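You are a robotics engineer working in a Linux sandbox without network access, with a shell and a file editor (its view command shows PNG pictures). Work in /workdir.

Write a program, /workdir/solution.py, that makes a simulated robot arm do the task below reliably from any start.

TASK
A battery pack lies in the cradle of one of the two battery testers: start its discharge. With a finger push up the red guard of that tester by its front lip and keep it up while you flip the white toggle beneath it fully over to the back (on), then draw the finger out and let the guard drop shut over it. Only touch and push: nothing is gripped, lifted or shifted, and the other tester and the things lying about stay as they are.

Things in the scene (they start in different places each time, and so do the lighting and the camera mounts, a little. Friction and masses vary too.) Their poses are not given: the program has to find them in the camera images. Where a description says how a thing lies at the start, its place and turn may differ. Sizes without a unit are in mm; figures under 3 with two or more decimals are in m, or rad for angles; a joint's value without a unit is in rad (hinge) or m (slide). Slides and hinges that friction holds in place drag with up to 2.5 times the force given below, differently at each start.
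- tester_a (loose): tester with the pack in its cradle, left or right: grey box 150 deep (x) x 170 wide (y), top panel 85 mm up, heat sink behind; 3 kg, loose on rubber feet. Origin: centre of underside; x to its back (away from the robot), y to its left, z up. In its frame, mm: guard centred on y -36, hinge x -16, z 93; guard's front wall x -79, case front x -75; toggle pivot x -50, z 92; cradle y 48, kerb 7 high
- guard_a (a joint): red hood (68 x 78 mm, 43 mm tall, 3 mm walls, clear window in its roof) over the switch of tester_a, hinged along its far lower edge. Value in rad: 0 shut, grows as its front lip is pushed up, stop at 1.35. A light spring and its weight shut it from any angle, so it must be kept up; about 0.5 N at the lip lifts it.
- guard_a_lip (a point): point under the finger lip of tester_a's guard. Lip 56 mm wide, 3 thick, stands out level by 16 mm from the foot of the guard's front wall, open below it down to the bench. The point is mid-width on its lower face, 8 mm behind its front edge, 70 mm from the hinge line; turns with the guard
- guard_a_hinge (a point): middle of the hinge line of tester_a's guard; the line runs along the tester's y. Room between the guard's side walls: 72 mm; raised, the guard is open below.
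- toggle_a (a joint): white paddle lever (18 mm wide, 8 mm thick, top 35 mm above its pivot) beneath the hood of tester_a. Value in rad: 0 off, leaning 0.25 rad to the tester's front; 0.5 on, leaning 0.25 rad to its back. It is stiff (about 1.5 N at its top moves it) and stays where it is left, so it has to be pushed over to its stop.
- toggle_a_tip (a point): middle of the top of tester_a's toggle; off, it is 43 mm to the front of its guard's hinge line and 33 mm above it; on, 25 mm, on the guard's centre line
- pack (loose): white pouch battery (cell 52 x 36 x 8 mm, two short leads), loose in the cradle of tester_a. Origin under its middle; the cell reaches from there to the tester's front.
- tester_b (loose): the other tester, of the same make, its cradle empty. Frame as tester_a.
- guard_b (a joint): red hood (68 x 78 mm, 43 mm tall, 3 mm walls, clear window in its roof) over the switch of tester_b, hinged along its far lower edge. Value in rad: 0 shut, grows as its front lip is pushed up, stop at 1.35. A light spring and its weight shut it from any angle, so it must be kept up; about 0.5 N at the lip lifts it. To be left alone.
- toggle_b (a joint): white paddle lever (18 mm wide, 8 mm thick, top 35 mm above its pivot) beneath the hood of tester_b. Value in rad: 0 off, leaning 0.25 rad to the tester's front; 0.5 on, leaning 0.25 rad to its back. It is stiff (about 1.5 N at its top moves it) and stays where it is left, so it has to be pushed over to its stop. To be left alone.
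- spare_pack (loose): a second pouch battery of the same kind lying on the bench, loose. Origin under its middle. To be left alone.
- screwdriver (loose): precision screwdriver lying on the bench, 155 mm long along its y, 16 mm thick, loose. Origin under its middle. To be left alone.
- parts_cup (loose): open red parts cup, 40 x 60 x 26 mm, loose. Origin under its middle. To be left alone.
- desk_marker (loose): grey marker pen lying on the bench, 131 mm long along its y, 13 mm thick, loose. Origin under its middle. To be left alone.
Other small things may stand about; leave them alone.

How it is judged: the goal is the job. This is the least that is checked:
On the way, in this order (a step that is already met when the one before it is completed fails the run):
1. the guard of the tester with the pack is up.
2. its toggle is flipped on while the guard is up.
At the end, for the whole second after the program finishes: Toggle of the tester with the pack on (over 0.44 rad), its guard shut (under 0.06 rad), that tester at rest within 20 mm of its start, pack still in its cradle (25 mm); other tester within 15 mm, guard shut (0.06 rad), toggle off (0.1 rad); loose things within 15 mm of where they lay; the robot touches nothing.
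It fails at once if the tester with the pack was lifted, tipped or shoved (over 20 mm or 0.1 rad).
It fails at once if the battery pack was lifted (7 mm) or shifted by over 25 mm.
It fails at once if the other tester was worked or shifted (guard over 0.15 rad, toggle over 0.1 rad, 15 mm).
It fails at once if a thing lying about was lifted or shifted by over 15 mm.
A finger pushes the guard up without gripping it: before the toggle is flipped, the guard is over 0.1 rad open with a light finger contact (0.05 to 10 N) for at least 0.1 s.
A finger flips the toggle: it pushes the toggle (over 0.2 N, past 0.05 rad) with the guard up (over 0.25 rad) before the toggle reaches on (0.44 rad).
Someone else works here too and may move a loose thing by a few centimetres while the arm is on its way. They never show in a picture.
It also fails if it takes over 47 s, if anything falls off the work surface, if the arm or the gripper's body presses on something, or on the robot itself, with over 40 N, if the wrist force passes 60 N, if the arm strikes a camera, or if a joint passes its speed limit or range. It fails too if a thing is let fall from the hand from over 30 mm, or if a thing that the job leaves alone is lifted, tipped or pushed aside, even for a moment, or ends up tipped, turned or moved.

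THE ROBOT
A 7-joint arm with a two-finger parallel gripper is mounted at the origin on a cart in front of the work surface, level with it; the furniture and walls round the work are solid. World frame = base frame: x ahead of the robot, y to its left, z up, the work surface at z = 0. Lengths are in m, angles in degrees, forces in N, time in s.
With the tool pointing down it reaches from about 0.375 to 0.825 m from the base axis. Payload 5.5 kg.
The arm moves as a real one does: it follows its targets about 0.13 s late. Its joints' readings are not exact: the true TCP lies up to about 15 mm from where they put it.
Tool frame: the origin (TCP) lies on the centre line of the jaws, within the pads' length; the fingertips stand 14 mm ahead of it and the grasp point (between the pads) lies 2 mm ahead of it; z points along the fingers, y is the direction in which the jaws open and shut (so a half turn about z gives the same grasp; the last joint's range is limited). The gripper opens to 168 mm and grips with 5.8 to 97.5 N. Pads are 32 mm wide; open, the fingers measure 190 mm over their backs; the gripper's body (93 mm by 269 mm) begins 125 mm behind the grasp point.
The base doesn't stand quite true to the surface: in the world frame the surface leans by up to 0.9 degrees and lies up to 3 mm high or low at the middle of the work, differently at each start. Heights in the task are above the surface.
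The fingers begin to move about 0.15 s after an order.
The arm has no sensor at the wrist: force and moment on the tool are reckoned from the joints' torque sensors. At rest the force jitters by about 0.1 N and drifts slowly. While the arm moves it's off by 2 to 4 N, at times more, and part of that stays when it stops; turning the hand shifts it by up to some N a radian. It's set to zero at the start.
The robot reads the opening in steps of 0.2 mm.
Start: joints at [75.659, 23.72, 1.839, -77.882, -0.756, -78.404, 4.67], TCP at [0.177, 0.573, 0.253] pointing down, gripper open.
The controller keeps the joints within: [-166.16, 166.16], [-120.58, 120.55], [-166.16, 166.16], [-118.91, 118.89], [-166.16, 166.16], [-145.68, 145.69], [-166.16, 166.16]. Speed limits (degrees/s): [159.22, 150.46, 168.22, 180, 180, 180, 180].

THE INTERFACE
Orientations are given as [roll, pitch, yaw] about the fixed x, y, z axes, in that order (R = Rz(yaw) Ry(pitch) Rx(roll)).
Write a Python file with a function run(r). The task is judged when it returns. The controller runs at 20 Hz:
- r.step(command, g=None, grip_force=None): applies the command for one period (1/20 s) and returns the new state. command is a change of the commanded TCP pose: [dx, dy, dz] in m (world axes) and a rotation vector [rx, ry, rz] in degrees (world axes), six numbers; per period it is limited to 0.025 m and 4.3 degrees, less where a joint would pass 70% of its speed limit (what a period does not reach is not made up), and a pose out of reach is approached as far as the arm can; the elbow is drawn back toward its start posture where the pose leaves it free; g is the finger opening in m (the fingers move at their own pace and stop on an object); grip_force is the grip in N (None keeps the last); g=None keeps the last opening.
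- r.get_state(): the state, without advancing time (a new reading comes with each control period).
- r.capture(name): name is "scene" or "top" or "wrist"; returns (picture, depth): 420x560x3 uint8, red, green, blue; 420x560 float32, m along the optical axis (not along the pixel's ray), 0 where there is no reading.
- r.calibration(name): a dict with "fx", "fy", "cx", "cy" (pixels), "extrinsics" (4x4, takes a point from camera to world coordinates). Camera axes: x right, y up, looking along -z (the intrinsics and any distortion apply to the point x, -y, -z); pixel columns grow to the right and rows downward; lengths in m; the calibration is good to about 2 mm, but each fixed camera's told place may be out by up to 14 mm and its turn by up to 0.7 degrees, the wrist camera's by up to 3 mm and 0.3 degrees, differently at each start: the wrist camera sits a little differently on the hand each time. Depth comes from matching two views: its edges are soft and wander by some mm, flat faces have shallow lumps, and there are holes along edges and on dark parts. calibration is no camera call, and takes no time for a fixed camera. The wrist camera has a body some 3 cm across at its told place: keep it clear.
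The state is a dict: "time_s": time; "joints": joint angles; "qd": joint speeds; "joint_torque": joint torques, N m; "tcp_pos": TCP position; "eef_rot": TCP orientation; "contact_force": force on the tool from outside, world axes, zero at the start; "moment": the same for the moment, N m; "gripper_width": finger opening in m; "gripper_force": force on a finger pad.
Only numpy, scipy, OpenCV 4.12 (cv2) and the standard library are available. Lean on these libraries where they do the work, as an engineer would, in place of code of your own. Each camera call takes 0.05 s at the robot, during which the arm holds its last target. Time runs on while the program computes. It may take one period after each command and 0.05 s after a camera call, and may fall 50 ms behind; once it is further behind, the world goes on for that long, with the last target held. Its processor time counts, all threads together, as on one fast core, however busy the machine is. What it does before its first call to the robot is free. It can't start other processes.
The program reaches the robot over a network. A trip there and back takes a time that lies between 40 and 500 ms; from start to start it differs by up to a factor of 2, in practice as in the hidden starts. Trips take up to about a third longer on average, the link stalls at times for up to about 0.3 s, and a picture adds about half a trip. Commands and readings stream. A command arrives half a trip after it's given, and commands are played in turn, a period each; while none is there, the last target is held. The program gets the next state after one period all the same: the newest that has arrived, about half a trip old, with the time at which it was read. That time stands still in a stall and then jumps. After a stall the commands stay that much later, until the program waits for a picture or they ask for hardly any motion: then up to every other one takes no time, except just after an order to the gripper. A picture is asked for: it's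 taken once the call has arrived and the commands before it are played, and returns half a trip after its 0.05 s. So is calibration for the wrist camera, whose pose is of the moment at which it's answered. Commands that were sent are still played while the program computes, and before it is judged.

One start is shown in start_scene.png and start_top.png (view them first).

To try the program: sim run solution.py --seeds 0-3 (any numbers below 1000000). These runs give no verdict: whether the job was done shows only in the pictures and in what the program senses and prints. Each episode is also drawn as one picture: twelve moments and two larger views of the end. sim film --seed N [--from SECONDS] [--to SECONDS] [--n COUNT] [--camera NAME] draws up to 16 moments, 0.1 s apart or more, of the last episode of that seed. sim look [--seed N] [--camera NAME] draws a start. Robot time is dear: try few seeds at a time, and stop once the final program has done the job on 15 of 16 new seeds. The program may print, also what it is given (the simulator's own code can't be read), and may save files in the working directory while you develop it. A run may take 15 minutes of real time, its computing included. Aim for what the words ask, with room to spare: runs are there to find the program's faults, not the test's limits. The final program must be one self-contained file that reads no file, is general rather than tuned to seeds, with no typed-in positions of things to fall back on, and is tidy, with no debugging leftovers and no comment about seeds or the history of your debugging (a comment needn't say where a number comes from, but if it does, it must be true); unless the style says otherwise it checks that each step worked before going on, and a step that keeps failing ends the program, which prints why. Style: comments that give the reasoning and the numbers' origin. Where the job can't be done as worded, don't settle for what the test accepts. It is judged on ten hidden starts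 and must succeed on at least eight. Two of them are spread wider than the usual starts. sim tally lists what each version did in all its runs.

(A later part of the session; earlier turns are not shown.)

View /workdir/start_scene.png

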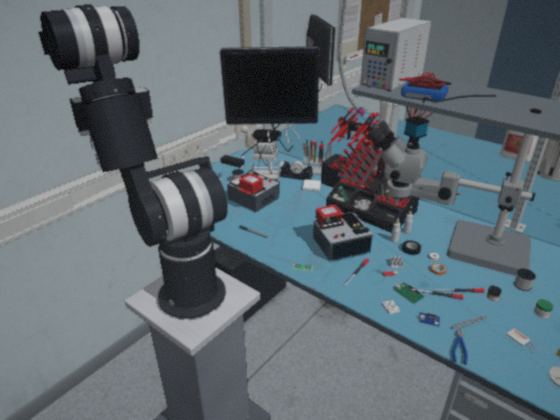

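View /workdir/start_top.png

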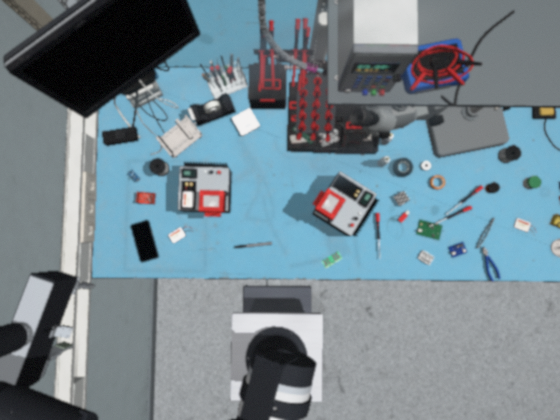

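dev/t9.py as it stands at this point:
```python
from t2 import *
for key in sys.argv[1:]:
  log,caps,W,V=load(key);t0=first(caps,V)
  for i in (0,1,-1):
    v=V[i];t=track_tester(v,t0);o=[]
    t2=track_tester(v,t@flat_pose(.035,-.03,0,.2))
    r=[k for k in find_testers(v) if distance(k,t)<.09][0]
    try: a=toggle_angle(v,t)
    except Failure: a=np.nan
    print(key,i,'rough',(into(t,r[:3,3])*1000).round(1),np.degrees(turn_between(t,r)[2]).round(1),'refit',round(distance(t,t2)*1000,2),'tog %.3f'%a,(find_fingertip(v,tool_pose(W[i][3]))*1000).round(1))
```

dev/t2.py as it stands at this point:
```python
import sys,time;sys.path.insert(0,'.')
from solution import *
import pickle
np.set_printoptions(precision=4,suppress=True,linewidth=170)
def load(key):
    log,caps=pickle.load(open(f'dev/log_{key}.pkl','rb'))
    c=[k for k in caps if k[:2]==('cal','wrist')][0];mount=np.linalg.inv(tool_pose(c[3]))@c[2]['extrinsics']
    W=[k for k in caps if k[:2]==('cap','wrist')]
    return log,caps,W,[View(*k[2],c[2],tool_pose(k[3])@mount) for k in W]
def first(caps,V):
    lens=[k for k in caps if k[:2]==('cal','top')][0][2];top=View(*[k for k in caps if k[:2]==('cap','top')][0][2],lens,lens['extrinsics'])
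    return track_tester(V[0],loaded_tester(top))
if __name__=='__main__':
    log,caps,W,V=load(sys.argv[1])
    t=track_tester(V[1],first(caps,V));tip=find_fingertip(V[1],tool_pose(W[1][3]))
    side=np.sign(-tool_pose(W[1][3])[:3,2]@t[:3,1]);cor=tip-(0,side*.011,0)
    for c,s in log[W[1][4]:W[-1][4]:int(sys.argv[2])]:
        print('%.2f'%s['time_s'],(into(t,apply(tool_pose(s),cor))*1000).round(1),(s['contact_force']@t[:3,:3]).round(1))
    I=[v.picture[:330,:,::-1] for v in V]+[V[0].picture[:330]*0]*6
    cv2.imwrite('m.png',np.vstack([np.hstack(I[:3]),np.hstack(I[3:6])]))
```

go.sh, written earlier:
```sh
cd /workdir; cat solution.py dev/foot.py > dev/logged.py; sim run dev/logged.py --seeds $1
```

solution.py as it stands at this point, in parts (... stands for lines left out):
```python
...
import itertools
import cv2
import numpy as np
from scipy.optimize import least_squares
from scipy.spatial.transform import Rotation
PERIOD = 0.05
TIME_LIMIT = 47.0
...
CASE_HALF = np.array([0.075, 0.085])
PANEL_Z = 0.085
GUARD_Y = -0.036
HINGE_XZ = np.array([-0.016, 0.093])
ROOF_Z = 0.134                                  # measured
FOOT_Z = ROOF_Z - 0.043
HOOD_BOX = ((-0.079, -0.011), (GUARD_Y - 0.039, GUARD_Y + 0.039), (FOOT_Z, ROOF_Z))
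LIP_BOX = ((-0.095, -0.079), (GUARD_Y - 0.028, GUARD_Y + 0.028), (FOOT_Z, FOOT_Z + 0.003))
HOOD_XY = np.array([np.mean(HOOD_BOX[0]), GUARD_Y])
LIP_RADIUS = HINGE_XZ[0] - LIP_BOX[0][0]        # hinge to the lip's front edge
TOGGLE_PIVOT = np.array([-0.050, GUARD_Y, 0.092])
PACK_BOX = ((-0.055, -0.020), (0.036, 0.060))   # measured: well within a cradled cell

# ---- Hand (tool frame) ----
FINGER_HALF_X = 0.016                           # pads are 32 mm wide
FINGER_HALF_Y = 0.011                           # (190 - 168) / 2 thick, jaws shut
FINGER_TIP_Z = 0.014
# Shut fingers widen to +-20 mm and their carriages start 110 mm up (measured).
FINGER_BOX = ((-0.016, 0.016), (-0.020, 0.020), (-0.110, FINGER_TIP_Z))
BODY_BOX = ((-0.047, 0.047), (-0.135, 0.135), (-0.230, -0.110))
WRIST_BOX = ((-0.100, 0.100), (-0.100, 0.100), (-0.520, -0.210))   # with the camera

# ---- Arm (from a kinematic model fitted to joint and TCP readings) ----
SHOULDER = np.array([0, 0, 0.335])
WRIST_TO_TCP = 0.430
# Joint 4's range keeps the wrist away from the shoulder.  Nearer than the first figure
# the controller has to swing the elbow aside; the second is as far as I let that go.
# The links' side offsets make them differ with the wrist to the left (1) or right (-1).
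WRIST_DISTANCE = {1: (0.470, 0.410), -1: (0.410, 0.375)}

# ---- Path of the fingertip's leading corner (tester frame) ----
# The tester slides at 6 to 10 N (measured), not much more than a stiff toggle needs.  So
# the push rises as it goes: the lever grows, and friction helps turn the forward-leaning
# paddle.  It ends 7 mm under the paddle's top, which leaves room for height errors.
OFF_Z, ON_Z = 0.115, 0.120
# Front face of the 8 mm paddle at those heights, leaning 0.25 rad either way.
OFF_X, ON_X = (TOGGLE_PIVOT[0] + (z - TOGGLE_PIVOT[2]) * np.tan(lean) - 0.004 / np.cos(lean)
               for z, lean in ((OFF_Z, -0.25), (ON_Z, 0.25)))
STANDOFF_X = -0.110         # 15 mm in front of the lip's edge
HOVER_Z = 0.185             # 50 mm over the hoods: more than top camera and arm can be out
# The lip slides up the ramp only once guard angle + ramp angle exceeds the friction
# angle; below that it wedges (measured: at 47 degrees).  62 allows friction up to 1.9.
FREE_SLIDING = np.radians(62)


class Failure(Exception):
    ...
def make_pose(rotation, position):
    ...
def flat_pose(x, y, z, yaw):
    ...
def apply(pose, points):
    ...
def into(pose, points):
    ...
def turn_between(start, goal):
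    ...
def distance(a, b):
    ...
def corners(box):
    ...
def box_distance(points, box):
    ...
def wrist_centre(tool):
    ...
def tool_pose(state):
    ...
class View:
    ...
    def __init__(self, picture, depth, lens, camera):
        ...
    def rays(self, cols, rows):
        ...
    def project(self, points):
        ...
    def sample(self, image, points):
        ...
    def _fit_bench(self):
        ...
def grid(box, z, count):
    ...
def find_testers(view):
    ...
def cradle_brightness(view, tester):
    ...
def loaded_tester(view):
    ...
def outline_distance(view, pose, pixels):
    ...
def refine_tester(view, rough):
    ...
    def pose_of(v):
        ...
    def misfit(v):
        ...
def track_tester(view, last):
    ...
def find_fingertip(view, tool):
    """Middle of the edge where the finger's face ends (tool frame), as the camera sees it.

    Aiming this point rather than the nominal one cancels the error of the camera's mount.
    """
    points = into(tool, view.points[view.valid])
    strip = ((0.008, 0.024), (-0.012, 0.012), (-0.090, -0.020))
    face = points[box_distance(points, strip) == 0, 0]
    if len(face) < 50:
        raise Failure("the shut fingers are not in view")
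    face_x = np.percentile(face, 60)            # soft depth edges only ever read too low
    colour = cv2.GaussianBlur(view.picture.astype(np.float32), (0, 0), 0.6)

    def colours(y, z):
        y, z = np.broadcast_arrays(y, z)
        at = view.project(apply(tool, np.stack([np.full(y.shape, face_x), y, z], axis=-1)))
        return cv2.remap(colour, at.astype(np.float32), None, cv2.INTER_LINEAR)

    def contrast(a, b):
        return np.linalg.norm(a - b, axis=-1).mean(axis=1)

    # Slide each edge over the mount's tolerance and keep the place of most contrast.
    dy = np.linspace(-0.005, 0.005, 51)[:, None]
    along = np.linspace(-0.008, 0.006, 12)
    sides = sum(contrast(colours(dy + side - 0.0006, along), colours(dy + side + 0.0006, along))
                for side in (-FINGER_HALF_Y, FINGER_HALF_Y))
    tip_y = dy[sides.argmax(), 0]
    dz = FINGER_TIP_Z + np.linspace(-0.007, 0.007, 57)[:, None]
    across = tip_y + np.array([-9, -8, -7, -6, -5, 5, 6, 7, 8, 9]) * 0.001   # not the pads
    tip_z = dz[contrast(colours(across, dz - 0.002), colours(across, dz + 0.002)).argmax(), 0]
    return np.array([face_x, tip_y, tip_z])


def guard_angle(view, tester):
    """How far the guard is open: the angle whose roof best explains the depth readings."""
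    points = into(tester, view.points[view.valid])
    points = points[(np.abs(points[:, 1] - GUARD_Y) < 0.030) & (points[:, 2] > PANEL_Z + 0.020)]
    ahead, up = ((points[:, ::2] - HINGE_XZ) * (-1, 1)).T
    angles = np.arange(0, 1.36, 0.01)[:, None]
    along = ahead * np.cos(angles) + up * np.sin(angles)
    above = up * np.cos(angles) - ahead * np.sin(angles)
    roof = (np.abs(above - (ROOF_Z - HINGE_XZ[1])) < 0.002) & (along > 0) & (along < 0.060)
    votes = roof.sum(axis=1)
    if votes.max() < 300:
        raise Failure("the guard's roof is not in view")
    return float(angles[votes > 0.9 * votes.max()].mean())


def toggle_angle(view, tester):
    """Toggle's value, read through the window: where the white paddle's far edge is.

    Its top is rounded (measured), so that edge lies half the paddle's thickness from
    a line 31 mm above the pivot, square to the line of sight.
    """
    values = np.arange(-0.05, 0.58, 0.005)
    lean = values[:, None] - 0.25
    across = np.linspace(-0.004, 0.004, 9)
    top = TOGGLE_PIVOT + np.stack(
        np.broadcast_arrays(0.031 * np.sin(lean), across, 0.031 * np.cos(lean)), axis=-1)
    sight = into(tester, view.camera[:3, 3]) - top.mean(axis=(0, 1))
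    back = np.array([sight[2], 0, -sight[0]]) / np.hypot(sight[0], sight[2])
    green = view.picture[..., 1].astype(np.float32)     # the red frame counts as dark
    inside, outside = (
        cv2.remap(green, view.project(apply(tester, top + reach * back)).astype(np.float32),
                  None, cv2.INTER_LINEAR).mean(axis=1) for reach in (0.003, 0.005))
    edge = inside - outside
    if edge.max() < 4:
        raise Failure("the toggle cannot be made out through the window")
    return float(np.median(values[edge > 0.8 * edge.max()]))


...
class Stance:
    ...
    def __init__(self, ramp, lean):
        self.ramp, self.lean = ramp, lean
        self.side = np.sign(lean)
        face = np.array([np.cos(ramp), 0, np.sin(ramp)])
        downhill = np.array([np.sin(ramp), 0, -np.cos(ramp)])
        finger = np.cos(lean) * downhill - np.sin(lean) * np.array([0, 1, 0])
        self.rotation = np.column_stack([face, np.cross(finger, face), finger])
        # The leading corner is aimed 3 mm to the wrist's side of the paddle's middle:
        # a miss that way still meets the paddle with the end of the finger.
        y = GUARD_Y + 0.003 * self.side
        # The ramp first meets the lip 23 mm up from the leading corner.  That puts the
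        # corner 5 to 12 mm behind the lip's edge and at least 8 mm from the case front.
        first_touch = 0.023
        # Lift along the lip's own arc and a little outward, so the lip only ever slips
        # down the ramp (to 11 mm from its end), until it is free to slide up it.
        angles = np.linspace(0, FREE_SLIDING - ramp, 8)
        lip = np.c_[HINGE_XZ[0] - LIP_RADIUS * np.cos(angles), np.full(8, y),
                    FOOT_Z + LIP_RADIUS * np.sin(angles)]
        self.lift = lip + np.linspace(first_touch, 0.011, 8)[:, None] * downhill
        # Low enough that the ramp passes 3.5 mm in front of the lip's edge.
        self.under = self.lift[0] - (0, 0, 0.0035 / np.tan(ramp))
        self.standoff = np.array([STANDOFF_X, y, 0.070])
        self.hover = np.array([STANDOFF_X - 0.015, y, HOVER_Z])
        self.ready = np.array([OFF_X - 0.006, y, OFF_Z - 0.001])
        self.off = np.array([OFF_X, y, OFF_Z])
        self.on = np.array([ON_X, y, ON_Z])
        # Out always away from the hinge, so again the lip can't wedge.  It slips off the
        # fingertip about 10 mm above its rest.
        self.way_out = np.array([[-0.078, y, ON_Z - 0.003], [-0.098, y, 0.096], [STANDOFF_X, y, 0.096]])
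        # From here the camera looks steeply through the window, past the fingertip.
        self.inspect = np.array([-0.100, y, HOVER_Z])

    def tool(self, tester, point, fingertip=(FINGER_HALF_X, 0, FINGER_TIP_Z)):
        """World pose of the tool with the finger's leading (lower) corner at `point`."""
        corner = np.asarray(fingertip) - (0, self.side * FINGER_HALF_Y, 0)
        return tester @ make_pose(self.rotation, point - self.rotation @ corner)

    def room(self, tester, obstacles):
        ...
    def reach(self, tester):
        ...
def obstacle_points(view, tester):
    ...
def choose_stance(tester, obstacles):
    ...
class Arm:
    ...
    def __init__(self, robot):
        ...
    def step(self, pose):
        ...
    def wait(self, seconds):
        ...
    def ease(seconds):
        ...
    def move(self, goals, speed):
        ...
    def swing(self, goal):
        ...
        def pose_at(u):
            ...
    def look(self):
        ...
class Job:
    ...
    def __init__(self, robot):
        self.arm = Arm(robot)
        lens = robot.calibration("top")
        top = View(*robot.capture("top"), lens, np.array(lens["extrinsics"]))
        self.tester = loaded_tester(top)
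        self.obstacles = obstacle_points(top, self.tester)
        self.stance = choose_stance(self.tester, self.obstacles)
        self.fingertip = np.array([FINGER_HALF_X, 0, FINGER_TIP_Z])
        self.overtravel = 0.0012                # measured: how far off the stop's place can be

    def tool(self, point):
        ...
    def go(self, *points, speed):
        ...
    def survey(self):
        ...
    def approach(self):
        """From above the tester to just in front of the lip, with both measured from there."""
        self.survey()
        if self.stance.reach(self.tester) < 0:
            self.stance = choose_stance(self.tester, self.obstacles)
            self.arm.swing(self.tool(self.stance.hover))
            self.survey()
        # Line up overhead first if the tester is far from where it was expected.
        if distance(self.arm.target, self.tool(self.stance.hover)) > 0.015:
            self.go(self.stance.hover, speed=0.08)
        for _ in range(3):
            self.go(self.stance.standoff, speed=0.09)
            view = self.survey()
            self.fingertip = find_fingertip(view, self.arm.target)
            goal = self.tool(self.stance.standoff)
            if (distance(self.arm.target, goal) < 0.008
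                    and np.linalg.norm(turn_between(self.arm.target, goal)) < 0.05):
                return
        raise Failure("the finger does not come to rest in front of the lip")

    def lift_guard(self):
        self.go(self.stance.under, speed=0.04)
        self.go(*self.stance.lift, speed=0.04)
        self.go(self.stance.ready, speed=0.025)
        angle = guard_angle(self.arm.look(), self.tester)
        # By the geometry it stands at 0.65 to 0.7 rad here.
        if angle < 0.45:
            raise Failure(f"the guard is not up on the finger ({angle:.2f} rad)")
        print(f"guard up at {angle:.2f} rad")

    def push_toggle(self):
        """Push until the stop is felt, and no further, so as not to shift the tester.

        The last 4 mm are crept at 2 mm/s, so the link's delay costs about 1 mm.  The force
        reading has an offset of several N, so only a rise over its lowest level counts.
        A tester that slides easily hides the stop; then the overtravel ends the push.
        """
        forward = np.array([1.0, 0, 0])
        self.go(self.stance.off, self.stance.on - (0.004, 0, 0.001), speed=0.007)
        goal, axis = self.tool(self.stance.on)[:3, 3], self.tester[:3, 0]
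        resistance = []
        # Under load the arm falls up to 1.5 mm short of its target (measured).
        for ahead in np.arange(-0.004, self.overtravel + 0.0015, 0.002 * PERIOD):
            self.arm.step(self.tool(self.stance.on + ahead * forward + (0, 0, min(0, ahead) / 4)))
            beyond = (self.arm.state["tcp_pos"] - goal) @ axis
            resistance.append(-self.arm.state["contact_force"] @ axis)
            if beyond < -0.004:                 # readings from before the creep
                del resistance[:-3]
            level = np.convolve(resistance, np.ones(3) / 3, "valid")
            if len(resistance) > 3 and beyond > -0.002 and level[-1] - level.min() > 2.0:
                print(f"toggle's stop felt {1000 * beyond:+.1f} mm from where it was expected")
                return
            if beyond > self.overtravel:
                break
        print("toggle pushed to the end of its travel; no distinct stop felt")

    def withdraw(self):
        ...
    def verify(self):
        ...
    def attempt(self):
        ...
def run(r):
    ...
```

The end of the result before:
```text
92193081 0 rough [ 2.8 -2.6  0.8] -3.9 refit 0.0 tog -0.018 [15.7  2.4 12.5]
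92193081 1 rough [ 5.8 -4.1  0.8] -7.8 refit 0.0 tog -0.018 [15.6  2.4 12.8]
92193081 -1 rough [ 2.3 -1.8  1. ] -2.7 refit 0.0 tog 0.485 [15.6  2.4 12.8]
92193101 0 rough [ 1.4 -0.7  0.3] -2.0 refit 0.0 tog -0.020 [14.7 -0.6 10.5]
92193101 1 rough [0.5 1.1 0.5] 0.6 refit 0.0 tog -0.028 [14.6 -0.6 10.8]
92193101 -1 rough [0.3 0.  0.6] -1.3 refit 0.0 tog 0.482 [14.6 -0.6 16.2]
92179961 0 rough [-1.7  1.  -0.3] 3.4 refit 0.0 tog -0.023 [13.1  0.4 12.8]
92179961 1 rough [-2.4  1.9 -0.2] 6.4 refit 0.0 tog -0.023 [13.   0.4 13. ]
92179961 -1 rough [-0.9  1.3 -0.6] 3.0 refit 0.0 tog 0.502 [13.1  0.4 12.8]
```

```bash
cd /workdir; python3 - <<'E'
s=open('solution.py').read()
def rep(a,b):
    global s
    assert s.count(a)==1,a
    s=s.replace(a,b)
def between(a,b,new):
    global s
    i=s.index(a);j=s.index(b,i) if b else len(s)
    s=s[:i]+new+s[j:]
between("    colour = cv2.GaussianBlur","def guard_angle",'''
    def on_face(image, y, z):
        y, z = np.broadcast_arrays(y, z)
        at = view.project(apply(tool, np.stack([np.full(y.shape, face_x), y, z], axis=-1)))
        return cv2.remap(image, at.astype(np.float32), None, cv2.INTER_LINEAR)

    picture = view.picture.astype(np.float32)
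    jaws = np.array([-8, -7, -6, -5, 5, 6, 7, 8]) * 0.001       # either side of the green pads
    along = np.linspace(-0.006, 0.006, 12)
    grey = np.median(on_face(picture, jaws, along[:, None]), axis=(0, 1))
    # Capped, so that strong edges in the background count no more than the finger's own.
    unlike = np.minimum(np.linalg.norm(picture - grey, axis=-1), 25)

    def best(places, outside, inside):
        step = (outside - inside).mean(axis=1)
        return np.median(places[step >= step.max() - 1])

    # Slide the sides, then the end, over the mount's tolerance.
    dy = np.linspace(-0.005, 0.005, 51)[:, None]
    tip_y = best(dy, *(on_face(unlike, dy - half, along) + on_face(unlike, dy + half, along)
                       for half in (FINGER_HALF_Y + 0.0006, FINGER_HALF_Y - 0.0006)))
    dz = FINGER_TIP_Z + np.linspace(-0.007, 0.007, 57)[:, None]
    tip_z = best(dz, *(on_face(unlike, tip_y + jaws, dz + reach) for reach in (0.002, -0.002)))
    return np.array([face_x, tip_y, tip_z])


''')
rep('''        """From above the tester to just in front of the lip, with both measured from there."""
        self.survey()
''','''        """From above the tester to just in front of the lip, with both measured from there."""
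        view = self.survey()
        # The median with the nominal tip as a third vote drops one bad sighting.
        sightings = [NOMINAL_TIP, find_fingertip(view, self.arm.target)]
''')
rep('''            self.fingertip = find_fingertip(view, self.arm.target)
''','''            sightings.append(find_fingertip(view, self.arm.target))
            self.fingertip = np.median(sightings, axis=0)
''')
rep("self.fingertip = np.array([FINGER_HALF_X, 0, FINGER_TIP_Z])","self.fingertip = NOMINAL_TIP")
rep("fingertip=(FINGER_HALF_X, 0, FINGER_TIP_Z))","fingertip=NOMINAL_TIP)")
rep("corner = np.asarray(fingertip) - (","corner = fingertip - (")
rep('''FINGER_HALF_X = 0.016                           # pads are 32 mm wide
''','')
rep('''FINGER_TIP_Z = 0.014
''','''FINGER_TIP_Z = 0.014
NOMINAL_TIP = np.array([0.016, 0, FINGER_TIP_Z])    # end of the face; pads are 32 mm wide
''')
open('solution.py','w').write(s)
E
OPENBLAS_NUM_THREADS=1 python3 dev/t9.py 92193081 92193101 92179961 && bash dev/go.sh 41,47,100,101
```

```text
92193081 0 rough [ 2.8 -2.6  0.8] -3.9 refit 0.0 tog -0.018 [15.7  1.7 11.8]
92193081 1 rough [ 5.8 -4.1  0.8] -7.8 refit 0.0 tog -0.018 [15.6  1.7 12. ]
92193081 -1 rough [ 2.3 -1.8  1. ] -2.7 refit 0.0 tog 0.485 [15.6  1.7 12. ]
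92193101 0 rough [ 1.4 -0.7  0.3] -2.0 refit 0.0 tog -0.020 [14.7 -1.1  9.8]
92193101 1 rough [0.5 1.1 0.5] 0.6 refit 0.0 tog -0.028 [14.6 -1.3  9.9]
92193101 -1 rough [0.3 0.  0.6] -1.3 refit 0.0 tog 0.482 [14.6 -1.2 10. ]
92179961 0 rough [-1.7  1.  -0.3] 3.4 refit 0.0 tog -0.023 [13.1  0.5 12.1]
92179961 1 rough [-2.4  1.9 -0.2] 6.4 refit 0.0 tog -0.023 [13.   0.4 12.4]
92179961 -1 rough [-0.9  1.3 -0.6] 3.0 refit 0.0 tog 0.502 [13.1  0.5 12.1]
seed 41: ran (20.41 s, 1.14 s of it while the program computed)
  peaks (forces smoothed over 0.04 s; joint_speed as a share of its limit): {'wrist_N': 7.03, 'joint_speed': 0.31}
  printed:
      t=3.8 tester [ 0.556  0.099 -0.004] 20.1 moved [10.1  2.  -1.7] 1.6 stance [12. 50.] tip [16.  0. 14.] q3,4 [ -44. -119.]
      t=5.9 tester [ 0.557  0.097 -0.004] 19.8 moved [-0.1 -2.4 -0.1] -0.3 stance [12. 50.] tip [16.  0. 14.] q3,4 [ -43. -119.]
    guard up at 0.77 rad
    toggle's stop felt -0.0 mm from where it was expected
      t=18.9 tester [ 0.557  0.097 -0.003] 20.2 moved [-0.1  0.9  0.5] 0.4 stance [12. 50.] tip [16.   0.  10.9] q3,4 [ -51. -113.]
    guard seen at 0.01 rad, toggle at 0.49 rad
    done: discharge started
    log 19622228
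seed 47: ran (20.89 s, 0.78 s of it while the program computed)
  peaks (forces smoothed over 0.04 s; joint_speed as a share of its limit): {'wrist_N': 8.11, 'joint_speed': 0.21}
  printed:
      t=3.7 tester [ 0.569  0.059 -0.008] 2.3 moved [-13.   -7.8 -21.3] -0.7 stance [16. 35.] tip [16.  0. 14.] q3,4 [ -31. -114.]
      t=6.0 tester [ 0.569  0.058 -0.009] 2.1 moved [-0.5 -0.2 -1.1] -0.2 stance [16. 35.] tip [16.  0. 14.] q3,4 [ -35. -118.]
    guard up at 0.73 rad
    toggle pushed to the end of its travel; no distinct stop felt
      t=19.5 tester [ 0.57   0.059 -0.008] 2.5 moved [1.3 0.1 0.7] 0.4 stance [16. 35.] tip [15.9 -0.5 14. ] q3,4 [ -39. -111.]
    guard seen at 0.01 rad, toggle at 0.50 rad
    done: discharge started
    log 19627587
seed 100: ran (19.03 s, 0.83 s of it while the program computed)
  peaks (forces smoothed over 0.04 s; joint_speed as a share of its limit): {'wrist_N': 6.75, 'joint_speed': 0.32}
  printed:
      t=3.8 tester [ 0.472  0.225 -0.005] -18.9 moved [-12.8  29.1  -1.7] 3.1 stance [32. 20.] tip [16.  0. 14.] q3,4 [ -26. -108.]
      t=6.2 tester [ 0.472  0.224 -0.005] -19.1 moved [ 0.4 -1.2 -0.1] -0.2 stance [32. 20.] tip [16.  0. 14.] q3,4 [ -22. -113.]
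    guard up at 0.61 rad
    toggle's stop felt -0.9 mm from where it was expected
      t=17.6 tester [ 0.472  0.226 -0.005] -19.0 moved [-0.6  1.8  0.1] 0.1 stance [32. 20.] tip [13.2 -0.4 11.9] q3,4 [ -24. -108.]
    guard seen at 0.01 rad, toggle at 0.49 rad
    done: discharge started
    log 19628730
seed 101: ran (20.67 s, 0.83 s of it while the program computed)
  peaks (forces smoothed over 0.04 s; joint_speed as a share of its limit): {'wrist_N': 6.58, 'joint_speed': 0.27}
  printed:
      t=5.4 tester [ 0.552 -0.234 -0.003] -6.1 moved [-1.2 15.3  1.2] 0.9 stance [ 32. -20.] tip [16.  0. 14.] q3,4 [ -21. -109.]
      t=7.4 tester [ 0.552 -0.234 -0.002] -6.3 moved [ 0.3 -0.8  1.1] -0.2 stance [ 32. -20.] tip [16.  0. 14.] q3,4 [ -16. -113.]
    guard up at 0.61 rad
    toggle's stop felt +0.3 mm from where it was expected
      t=19.1 tester [ 0.553 -0.235 -0.003] -5.7 moved [ 1.1 -0.8 -0.8] 0.6 stance [ 32. -20.] tip [13.5 -0.1 10.9] q3,4 [ -11. -109.]
    guard seen at 0.01 rad, toggle at 0.49 rad
    done: discharge started
    log 19626794
seed 41 drawn, picture: /workdir/pics/film_11_41.png
seed 47 drawn, picture: /workdir/pics/film_11_47.png
seed 100 drawn, picture: /workdir/pics/film_11_100.png
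seed 101 drawn, picture: /workdir/pics/film_11_101.png
4 run
```

```bash
cd /workdir; OPENBLAS_NUM_THREADS=1 python3 dev/t9.py 19622228 19627587 19628730 19626794; cat > dev/t10.py <<'E'
from t2 import *
rows=[]
for key in sys.argv[1:]:
    log,caps,W,V=load(key);t=track_tester(V[1],first(caps,V));tip=find_fingertip(V[1],tool_pose(W[1][3]))
    side=np.sign(-tool_pose(W[1][3])[:3,2]@t[:3,1]);cor=tip-(0,side*.011,0)
    L=log[W[0][4]:W[-1][4]];im=np.full((260,1600,3),255,'uint8')
    F=np.array([s['contact_force']@t[:3,:3] for c,s in L]);F-=np.median(F[:60],0);X=np.array([into(t,apply(tool_pose(s),cor)) for c,s in L])*1000
    x=np.arange(len(L))*4
    for f in range(-10,11,5): cv2.line(im,(0,130-f*10),(1600,130-f*10),(220,220,220))
    for y,col in ((F[:,0]*10,(0,0,255)),(F[:,1]*10,(0,180,0)),(F[:,2]*10,(255,0,0)),((X[:,0]+47)*2+100,(0,0,0)),(X[:,2]-120,(150,150,150))):
        cv2.polylines(im,[np.c_[x,130-y].astype('int32')],False,col,1)
    cv2.putText(im,key,(5,15),0,.5,0);rows.append(im)
cv2.imwrite('m.png',np.vstack(rows))
E
python3 dev/t10.py 19622228 19627587 19628730 19626794
```

View /workdir/m.png

View /workdir/pics/film_11_41.png

```text
19622228 0 rough [-2.8  1.1 -0.1] 3.9 refit 0.0 tog -0.008 [15.9  0.7 10.9]
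19622228 1 rough [-1.9 -0.  -0.1] 5.2 refit 0.0 tog -0.018 [16.  -0.7 10.8]
19622228 -1 rough [-1.6 -0.7 -0.3] 1.8 refit 0.0 tog 0.490 [16.   0.2 10.1]
19627587 0 rough [-1.2  1.  -0.2] 1.7 refit 0.0 tog 0.005 [15.8 -0.5 14. ]
19627587 1 rough [-2.5  1.6 -0. ] 5.9 refit 0.0 tog -0.023 [15.9 -0.6 13.8]
19627587 -1 rough [-0.7  0.2 -0.2] 1.5 refit 0.0 tog 0.500 [15.9 -0.4 13.9]
19628730 0 rough [-1.4  0.1  0.1] 1.9 refit 0.0 tog -0.028 [13.2 -0.4 11.9]
19628730 1 rough [0.9 0.5 0.1] 2.1 refit 0.0 tog 0.525 [13.2 -0.4 11.9]
19628730 -1 rough [-0.2  0.3 -0. ] 1.0 refit 0.0 tog 0.490 [13.1 -0.4 12.2]
19626794 0 rough [ 1.5 -0.2 -0.1] -0.9 refit 0.0 tog -0.025 [13.5 -0.1 10.9]
19626794 1 rough [ 3.7 -0.4 -0.1] -2.7 refit 0.0 tog -0.025 [13.5 -0.1 10.9]
19626794 -1 rough [ 1.7 -1.8 -0.2] -2.3 refit 0.0 tog 0.490 [13.4 -0.1 10.9]
```

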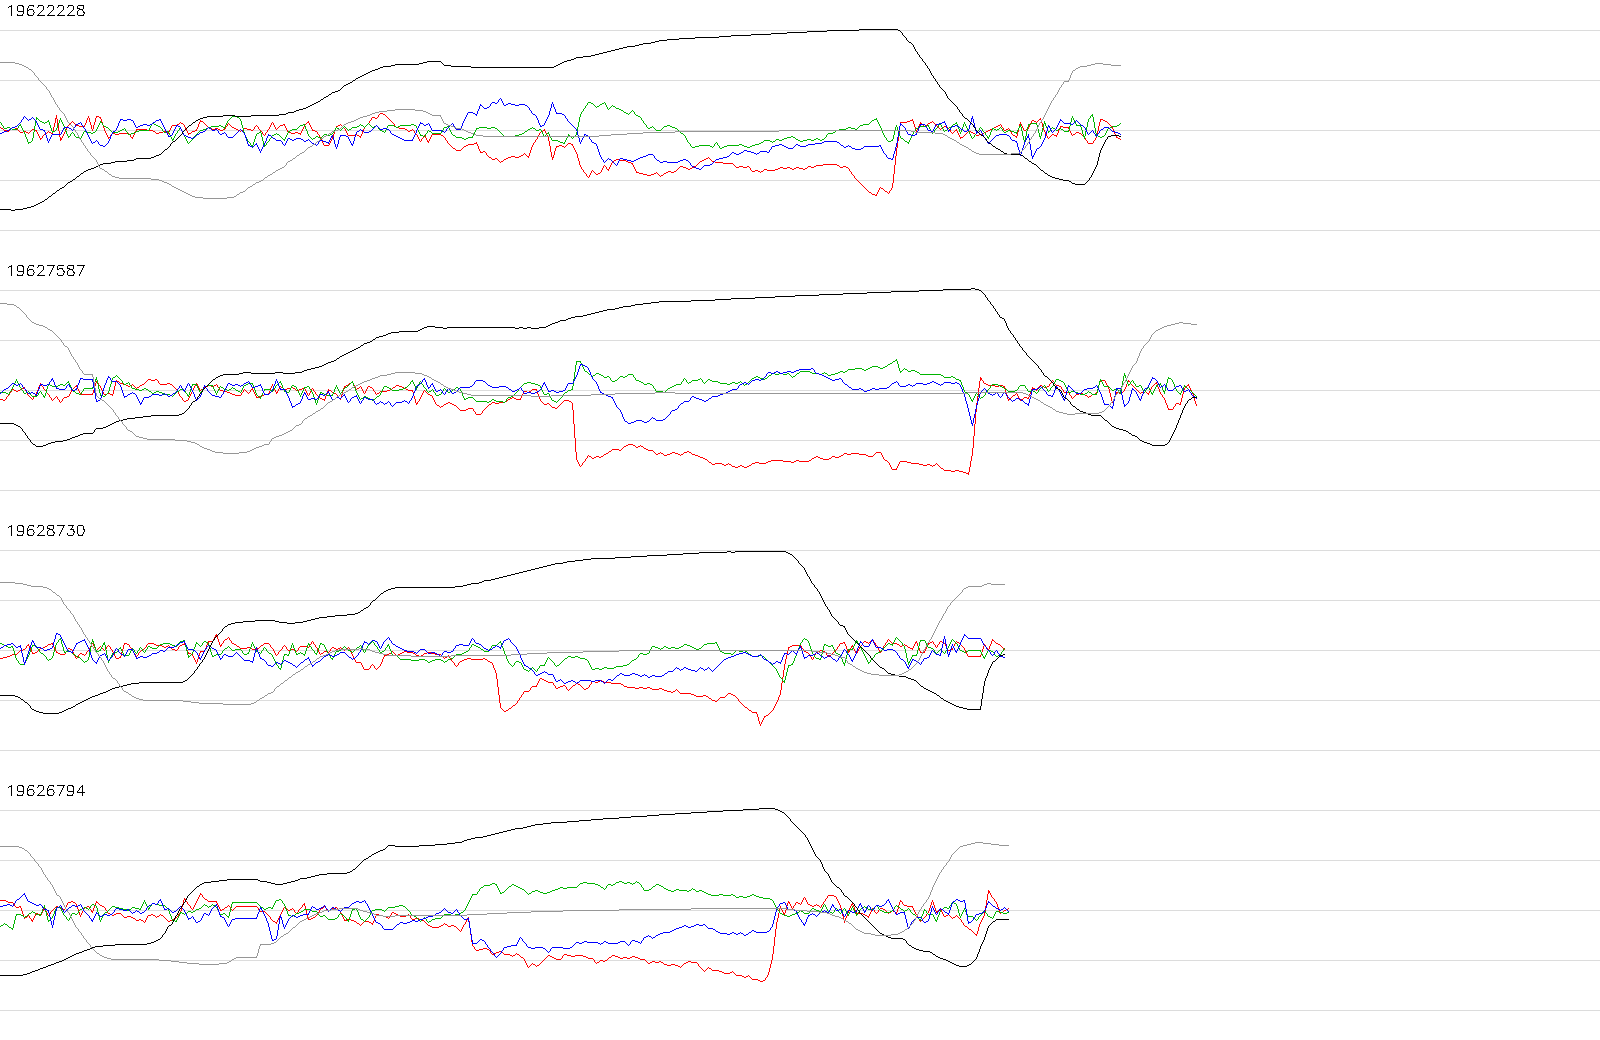

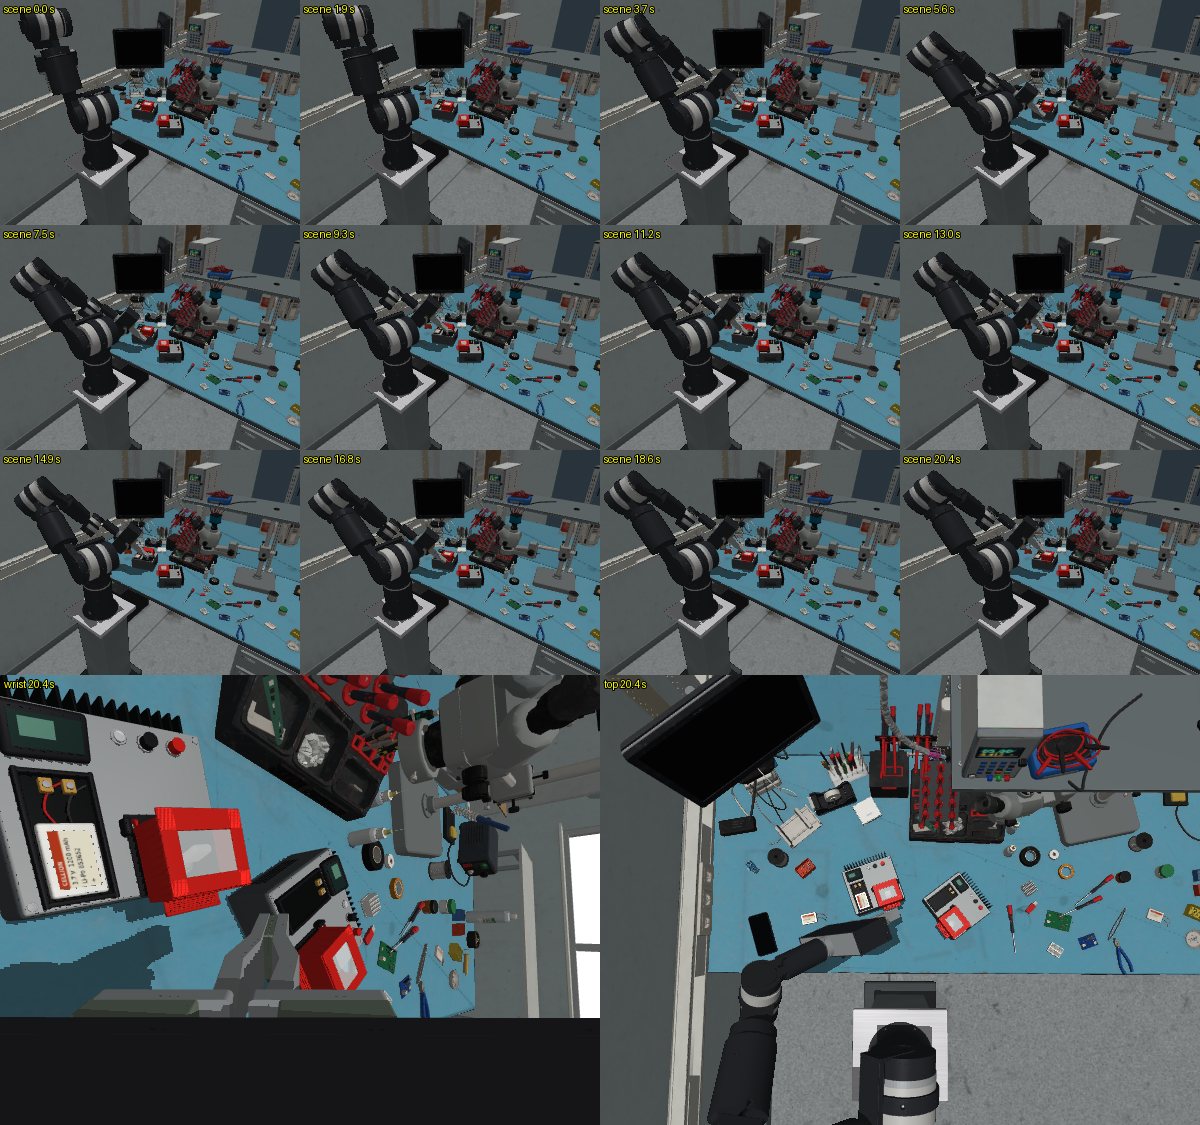

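```bash
cd /workdir; python3 - <<'E'
s=open('solution.py').read()
def rep(a,b):
    global s
    assert s.count(a)==1,a
    s=s.replace(a,b)
def between(a,b,new):
    global s
    i=s.index(a);j=s.index(b,i) if b else len(s)
    s=s[:i]+new+s[j:]
between("    inside, outside = (\n","    if edge.max() < 4",'''    outside, *inside = (
        cv2.remap(green, view.project(apply(tester, top + reach * back)).astype(np.float32),
                  None, cv2.INTER_LINEAR).mean(axis=1) for reach in (0.005, 0.003, 0, -0.003))
    # Bright all the way in tells the paddle from the thin hinge rod behind it.
    edge = np.min(inside, axis=0) - outside
''')
between("# The tester slides at 6","STANDOFF_X =",'''# The tester starts to slide at 6 to 10 N (measured), not much more than a stiff toggle
# needs.  So the push rises until the paddle is upright: the lever grows and friction helps
# turn it.  Then it sinks a little, so friction presses the tester down.  It stays 6 mm
# under the paddle's top, which leaves room for height errors.
# Each (x, z) is on the front face of the 8 mm paddle: off, upright, on.
PUSH_XZ = [(TOGGLE_PIVOT[0] + (z - TOGGLE_PIVOT[2]) * np.tan(lean) - 0.004 / np.cos(lean), z)
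           for lean, z in ((-0.25, 0.116), (0, 0.121), (0.25, 0.1195))]
''')
between("        self.ready = np.array([OFF_X","        # Out always",'''        self.off, self.upright, self.on = (np.array([x, y, z]) for x, z in PUSH_XZ)
        self.ready = self.off - (0.006, 0, 0.001)
''')
rep("[[-0.078, y, ON_Z - 0.003]","[[-0.078, y, 0.117]")
between("        forward = np.array([1.0, 0, 0])","        goal, axis =",'''        onward = self.stance.on - self.stance.upright
        onward /= onward[0]
        self.go(self.stance.off, self.stance.upright, self.stance.on - 0.004 * onward, speed=0.008)
''')
rep("self.stance.on + ahead * forward + (0, 0, min(0, ahead) / 4)","self.stance.on + ahead * onward")
rep('''        self.obstacles = obstacle_points(top, self.tester)
''','''        self.obstacles = obstacle_points(top, self.tester)
        # The bench is at z = 0 to a few mm; the rest of its height is the top camera's error.
        self.obstacles[:, 2] -= self.tester[2, 3]
        self.tester[2, 3] = 0
''')
rep("stands at 0.65 to 0.7 rad here","stands at 0.6 to 0.8 rad here, depending on the ramp")
open('solution.py','w').write(s)
E
OPENBLAS_NUM_THREADS=1 python3 dev/t9.py 19622228 19627587 19628730 19626794 92193081 92193101 92179961 | awk '{print $1,$2,$(NF-5),$(NF-4),$(NF-3),$(NF-2)}' && bash dev/go.sh 102-107
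```

```text
19622228 0 0.0 tog -0.008 [15.9
19622228 1 0.0 tog -0.018 [16.
19622228 -1 0.0 tog 0.490 [16.
19627587 0 tog 0.005 [15.8 -0.5
19627587 1 0.0 tog -0.015 [15.9
19627587 -1 0.0 tog 0.502 [15.9
19628730 0 0.0 tog nan [13.2
19628730 1 0.0 tog nan [13.2
19628730 -1 0.0 tog 0.497 [13.1
19626794 0 0.0 tog nan [13.5
19626794 1 0.0 tog nan [13.5
19626794 -1 0.0 tog 0.502 [13.4
92193081 0 0.0 tog -0.018 [15.7
92193081 1 tog 0.007 [15.6 1.7
92193081 -1 tog 0.492 [15.6 1.7
92193101 0 0.0 tog -0.013 [14.7
92193101 1 0.0 tog -0.018 [14.6
92193101 -1 tog 0.487 [14.6 -1.2
92179961 0 0.0 tog 0.007 [13.1
92179961 1 0.0 tog nan [13.
92179961 -1 0.0 tog 0.502 [13.1
seed 102: ran (19.15 s, 0.89 s of it while the program computed)
  peaks (forces smoothed over 0.04 s; joint_speed as a share of its limit): {'wrist_N': 12.21, 'joint_speed': 0.27}
  printed:
      t=3.8 tester [ 0.623  0.089 -0.005] -27.4 moved [-14.6  -4.5  -5.4] 0.6 stance [32. 15.] tip [16.  0. 14.] q3,4 [ -34. -108.]
      t=5.9 tester [ 0.623  0.088 -0.006] -27.3 moved [ 0.8 -0.5 -0.9] 0.2 stance [32. 15.] tip [16.  0. 14.] q3,4 [ -31. -113.]
    guard up at 0.61 rad
    toggle's stop felt +0.1 mm from where it was expected
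      t=17.6 tester [ 0.624  0.089 -0.005] -27.0 moved [-0.5  1.5  1.6] 0.2 stance [32. 15.] tip [16.7 -0.7 13.5] q3,4 [ -30. -108.]
    guard seen at 0.01 rad, toggle at 0.50 rad
    done: discharge started
    log 19792829
seed 103: ran (20.21 s, 0.93 s of it while the program computed)
  peaks (forces smoothed over 0.04 s; joint_speed as a share of its limit): {'wrist_N': 9.82, 'joint_speed': 0.29}
  printed:
      t=4.8 tester [ 0.599 -0.093 -0.008] 5.9 moved [ -5.1 -13.8  -7.4] 1.9 stance [ 32. -25.] tip [16.  0. 14.] q3,4 [ -19. -109.]
      t=7.2 tester [ 0.599 -0.094 -0.006] 5.8 moved [ 0.6 -0.6  1.9] -0.1 stance [ 32. -25.] tip [16.  0. 14.] q3,4 [ -12. -110.]
    guard up at 0.62 rad
    toggle's stop felt -0.5 mm from where it was expected
      t=18.7 tester [ 0.599 -0.095 -0.007] 5.7 moved [-0.6 -0.6 -1.5] -0.0 stance [ 32. -25.] tip [13.1  0.9 14.6] q3,4 [  -2. -108.]
    guard seen at 0.01 rad, toggle at 0.50 rad
    done: discharge started
    log 19792396
seed 104: ran (18.35 s, 0.58 s of it while the program computed)
  peaks (forces smoothed over 0.04 s; joint_speed as a share of its limit): {'wrist_N': 10.21, 'joint_speed': 0.3}
  printed:
      t=3.4 tester [ 0.56   0.179 -0.005] -6.5 moved [ 8.9  4.7 -5.2] 2.5 stance [32. 30.] tip [16.  0. 14.] q3,4 [ -29. -109.]
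      t=5.4 tester [ 0.56   0.179 -0.006] -6.7 moved [-0.6 -0.3 -0.5] -0.1 stance [32. 30.] tip [16.  0. 14.] q3,4 [ -27. -115.]
    guard up at 0.62 rad
    toggle's stop felt -0.0 mm from where it was expected
      t=16.9 tester [ 0.56   0.18  -0.005] -6.5 moved [0.2 0.9 0.6] 0.2 stance [32. 30.] tip [13.3 -0.8 13.4] q3,4 [ -28. -109.]
    guard seen at 0.01 rad, toggle at 0.50 rad
    done: discharge started
    log 19792405
seed 105: ran (19.14 s, 0.81 s of it while the program computed)
  peaks (forces smoothed over 0.04 s; joint_speed as a share of its limit): {'wrist_N': 9.67, 'joint_speed': 0.31}
  printed:
      t=3.5 tester [0.536 0.214 0.001] -6.9 moved [-19.1 -14.1   1. ] 2.1 stance [32. 25.] tip [16.  0. 14.] q3,4 [ -28. -108.]
      t=5.9 tester [ 0.536  0.213 -0.   ] -6.8 moved [ 0.2 -0.6 -1. ] 0.2 stance [32. 25.] tip [16.  0. 14.] q3,4 [ -27. -116.]
    guard up at 0.62 rad
    toggle's stop felt +0.7 mm from where it was expected
      t=17.6 tester [0.536 0.214 0.001] -6.9 moved [0.3 0.5 1.5] -0.1 stance [32. 25.] tip [15.7  2.3 11.5] q3,4 [ -30. -110.]
    guard seen at 0.01 rad, toggle at 0.50 rad
    done: discharge started
    log 19792455
seed 106: ran (19.88 s, 0.75 s of it while the program computed)
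  peaks (forces smoothed over 0.04 s; joint_speed as a share of its limit): {'wrist_N': 4.24, 'joint_speed': 0.28}
  printed:
      t=5.0 tester [ 0.559 -0.089  0.001] 27.6 moved [10.5 12.3  0.3] 1.7 stance [ 32. -10.] tip [16.  0. 14.] q3,4 [ -13. -104.]
      t=7.0 tester [ 0.56  -0.089  0.   ] 27.8 moved [ 0.6 -0.1 -0.5] 0.2 stance [ 32. -10.] tip [16.  0. 14.] q3,4 [  -7. -110.]
    guard up at 0.63 rad
    toggle's stop felt -2.0 mm from where it was expected
      t=18.2 tester [ 0.56 -0.09 -0.  ] 27.6 moved [ 0.1 -0.4 -0.1] -0.2 stance [ 32. -10.] tip [15.6  0.  10.1] q3,4 [  -2. -106.]
    guard seen at 0.01 rad, toggle at 0.47 rad
    done: discharge started
    log 19837319
seed 107: ran (18.57 s, 0.48 s of it while the program computed)
  peaks (forces smoothed over 0.04 s; joint_speed as a share of its limit): {'wrist_N': 10.54, 'joint_speed': 0.28}
  printed:
      t=3.6 tester [ 0.564  0.06  -0.007] -16.7 moved [-3.2 23.7 -6.3] 1.3 stance [32. 35.] tip [16.  0. 14.] q3,4 [ -33. -111.]
      t=5.8 tester [ 0.564  0.059 -0.007] -17.0 moved [ 0.3 -1.  -0.4] -0.3 stance [32. 35.] tip [16.  0. 14.] q3,4 [ -28. -113.]
    guard up at 0.61 rad
    toggle's stop felt +0.1 mm from where it was expected
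      t=17.2 tester [ 0.565  0.06  -0.006] -16.7 moved [0.1 1.5 0.8] 0.2 stance [32. 35.] tip [14.7  0.2 15. ] q3,4 [ -27. -109.]
    guard seen at 0.01 rad, toggle at 0.50 rad
    done: discharge started
    log 19826383
seed 102 drawn, picture: /workdir/pics/film_17_102.png
seed 103 drawn, picture: /workdir/pics/film_17_103.png
seed 104 drawn, picture: /workdir/pics/film_17_104.png
seed 105 drawn, picture: /workdir/pics/film_17_105.png
seed 106 drawn, picture: /workdir/pics/film_17_106.png
seed 107 drawn, picture: /workdir/pics/film_17_107.png
6 run
```

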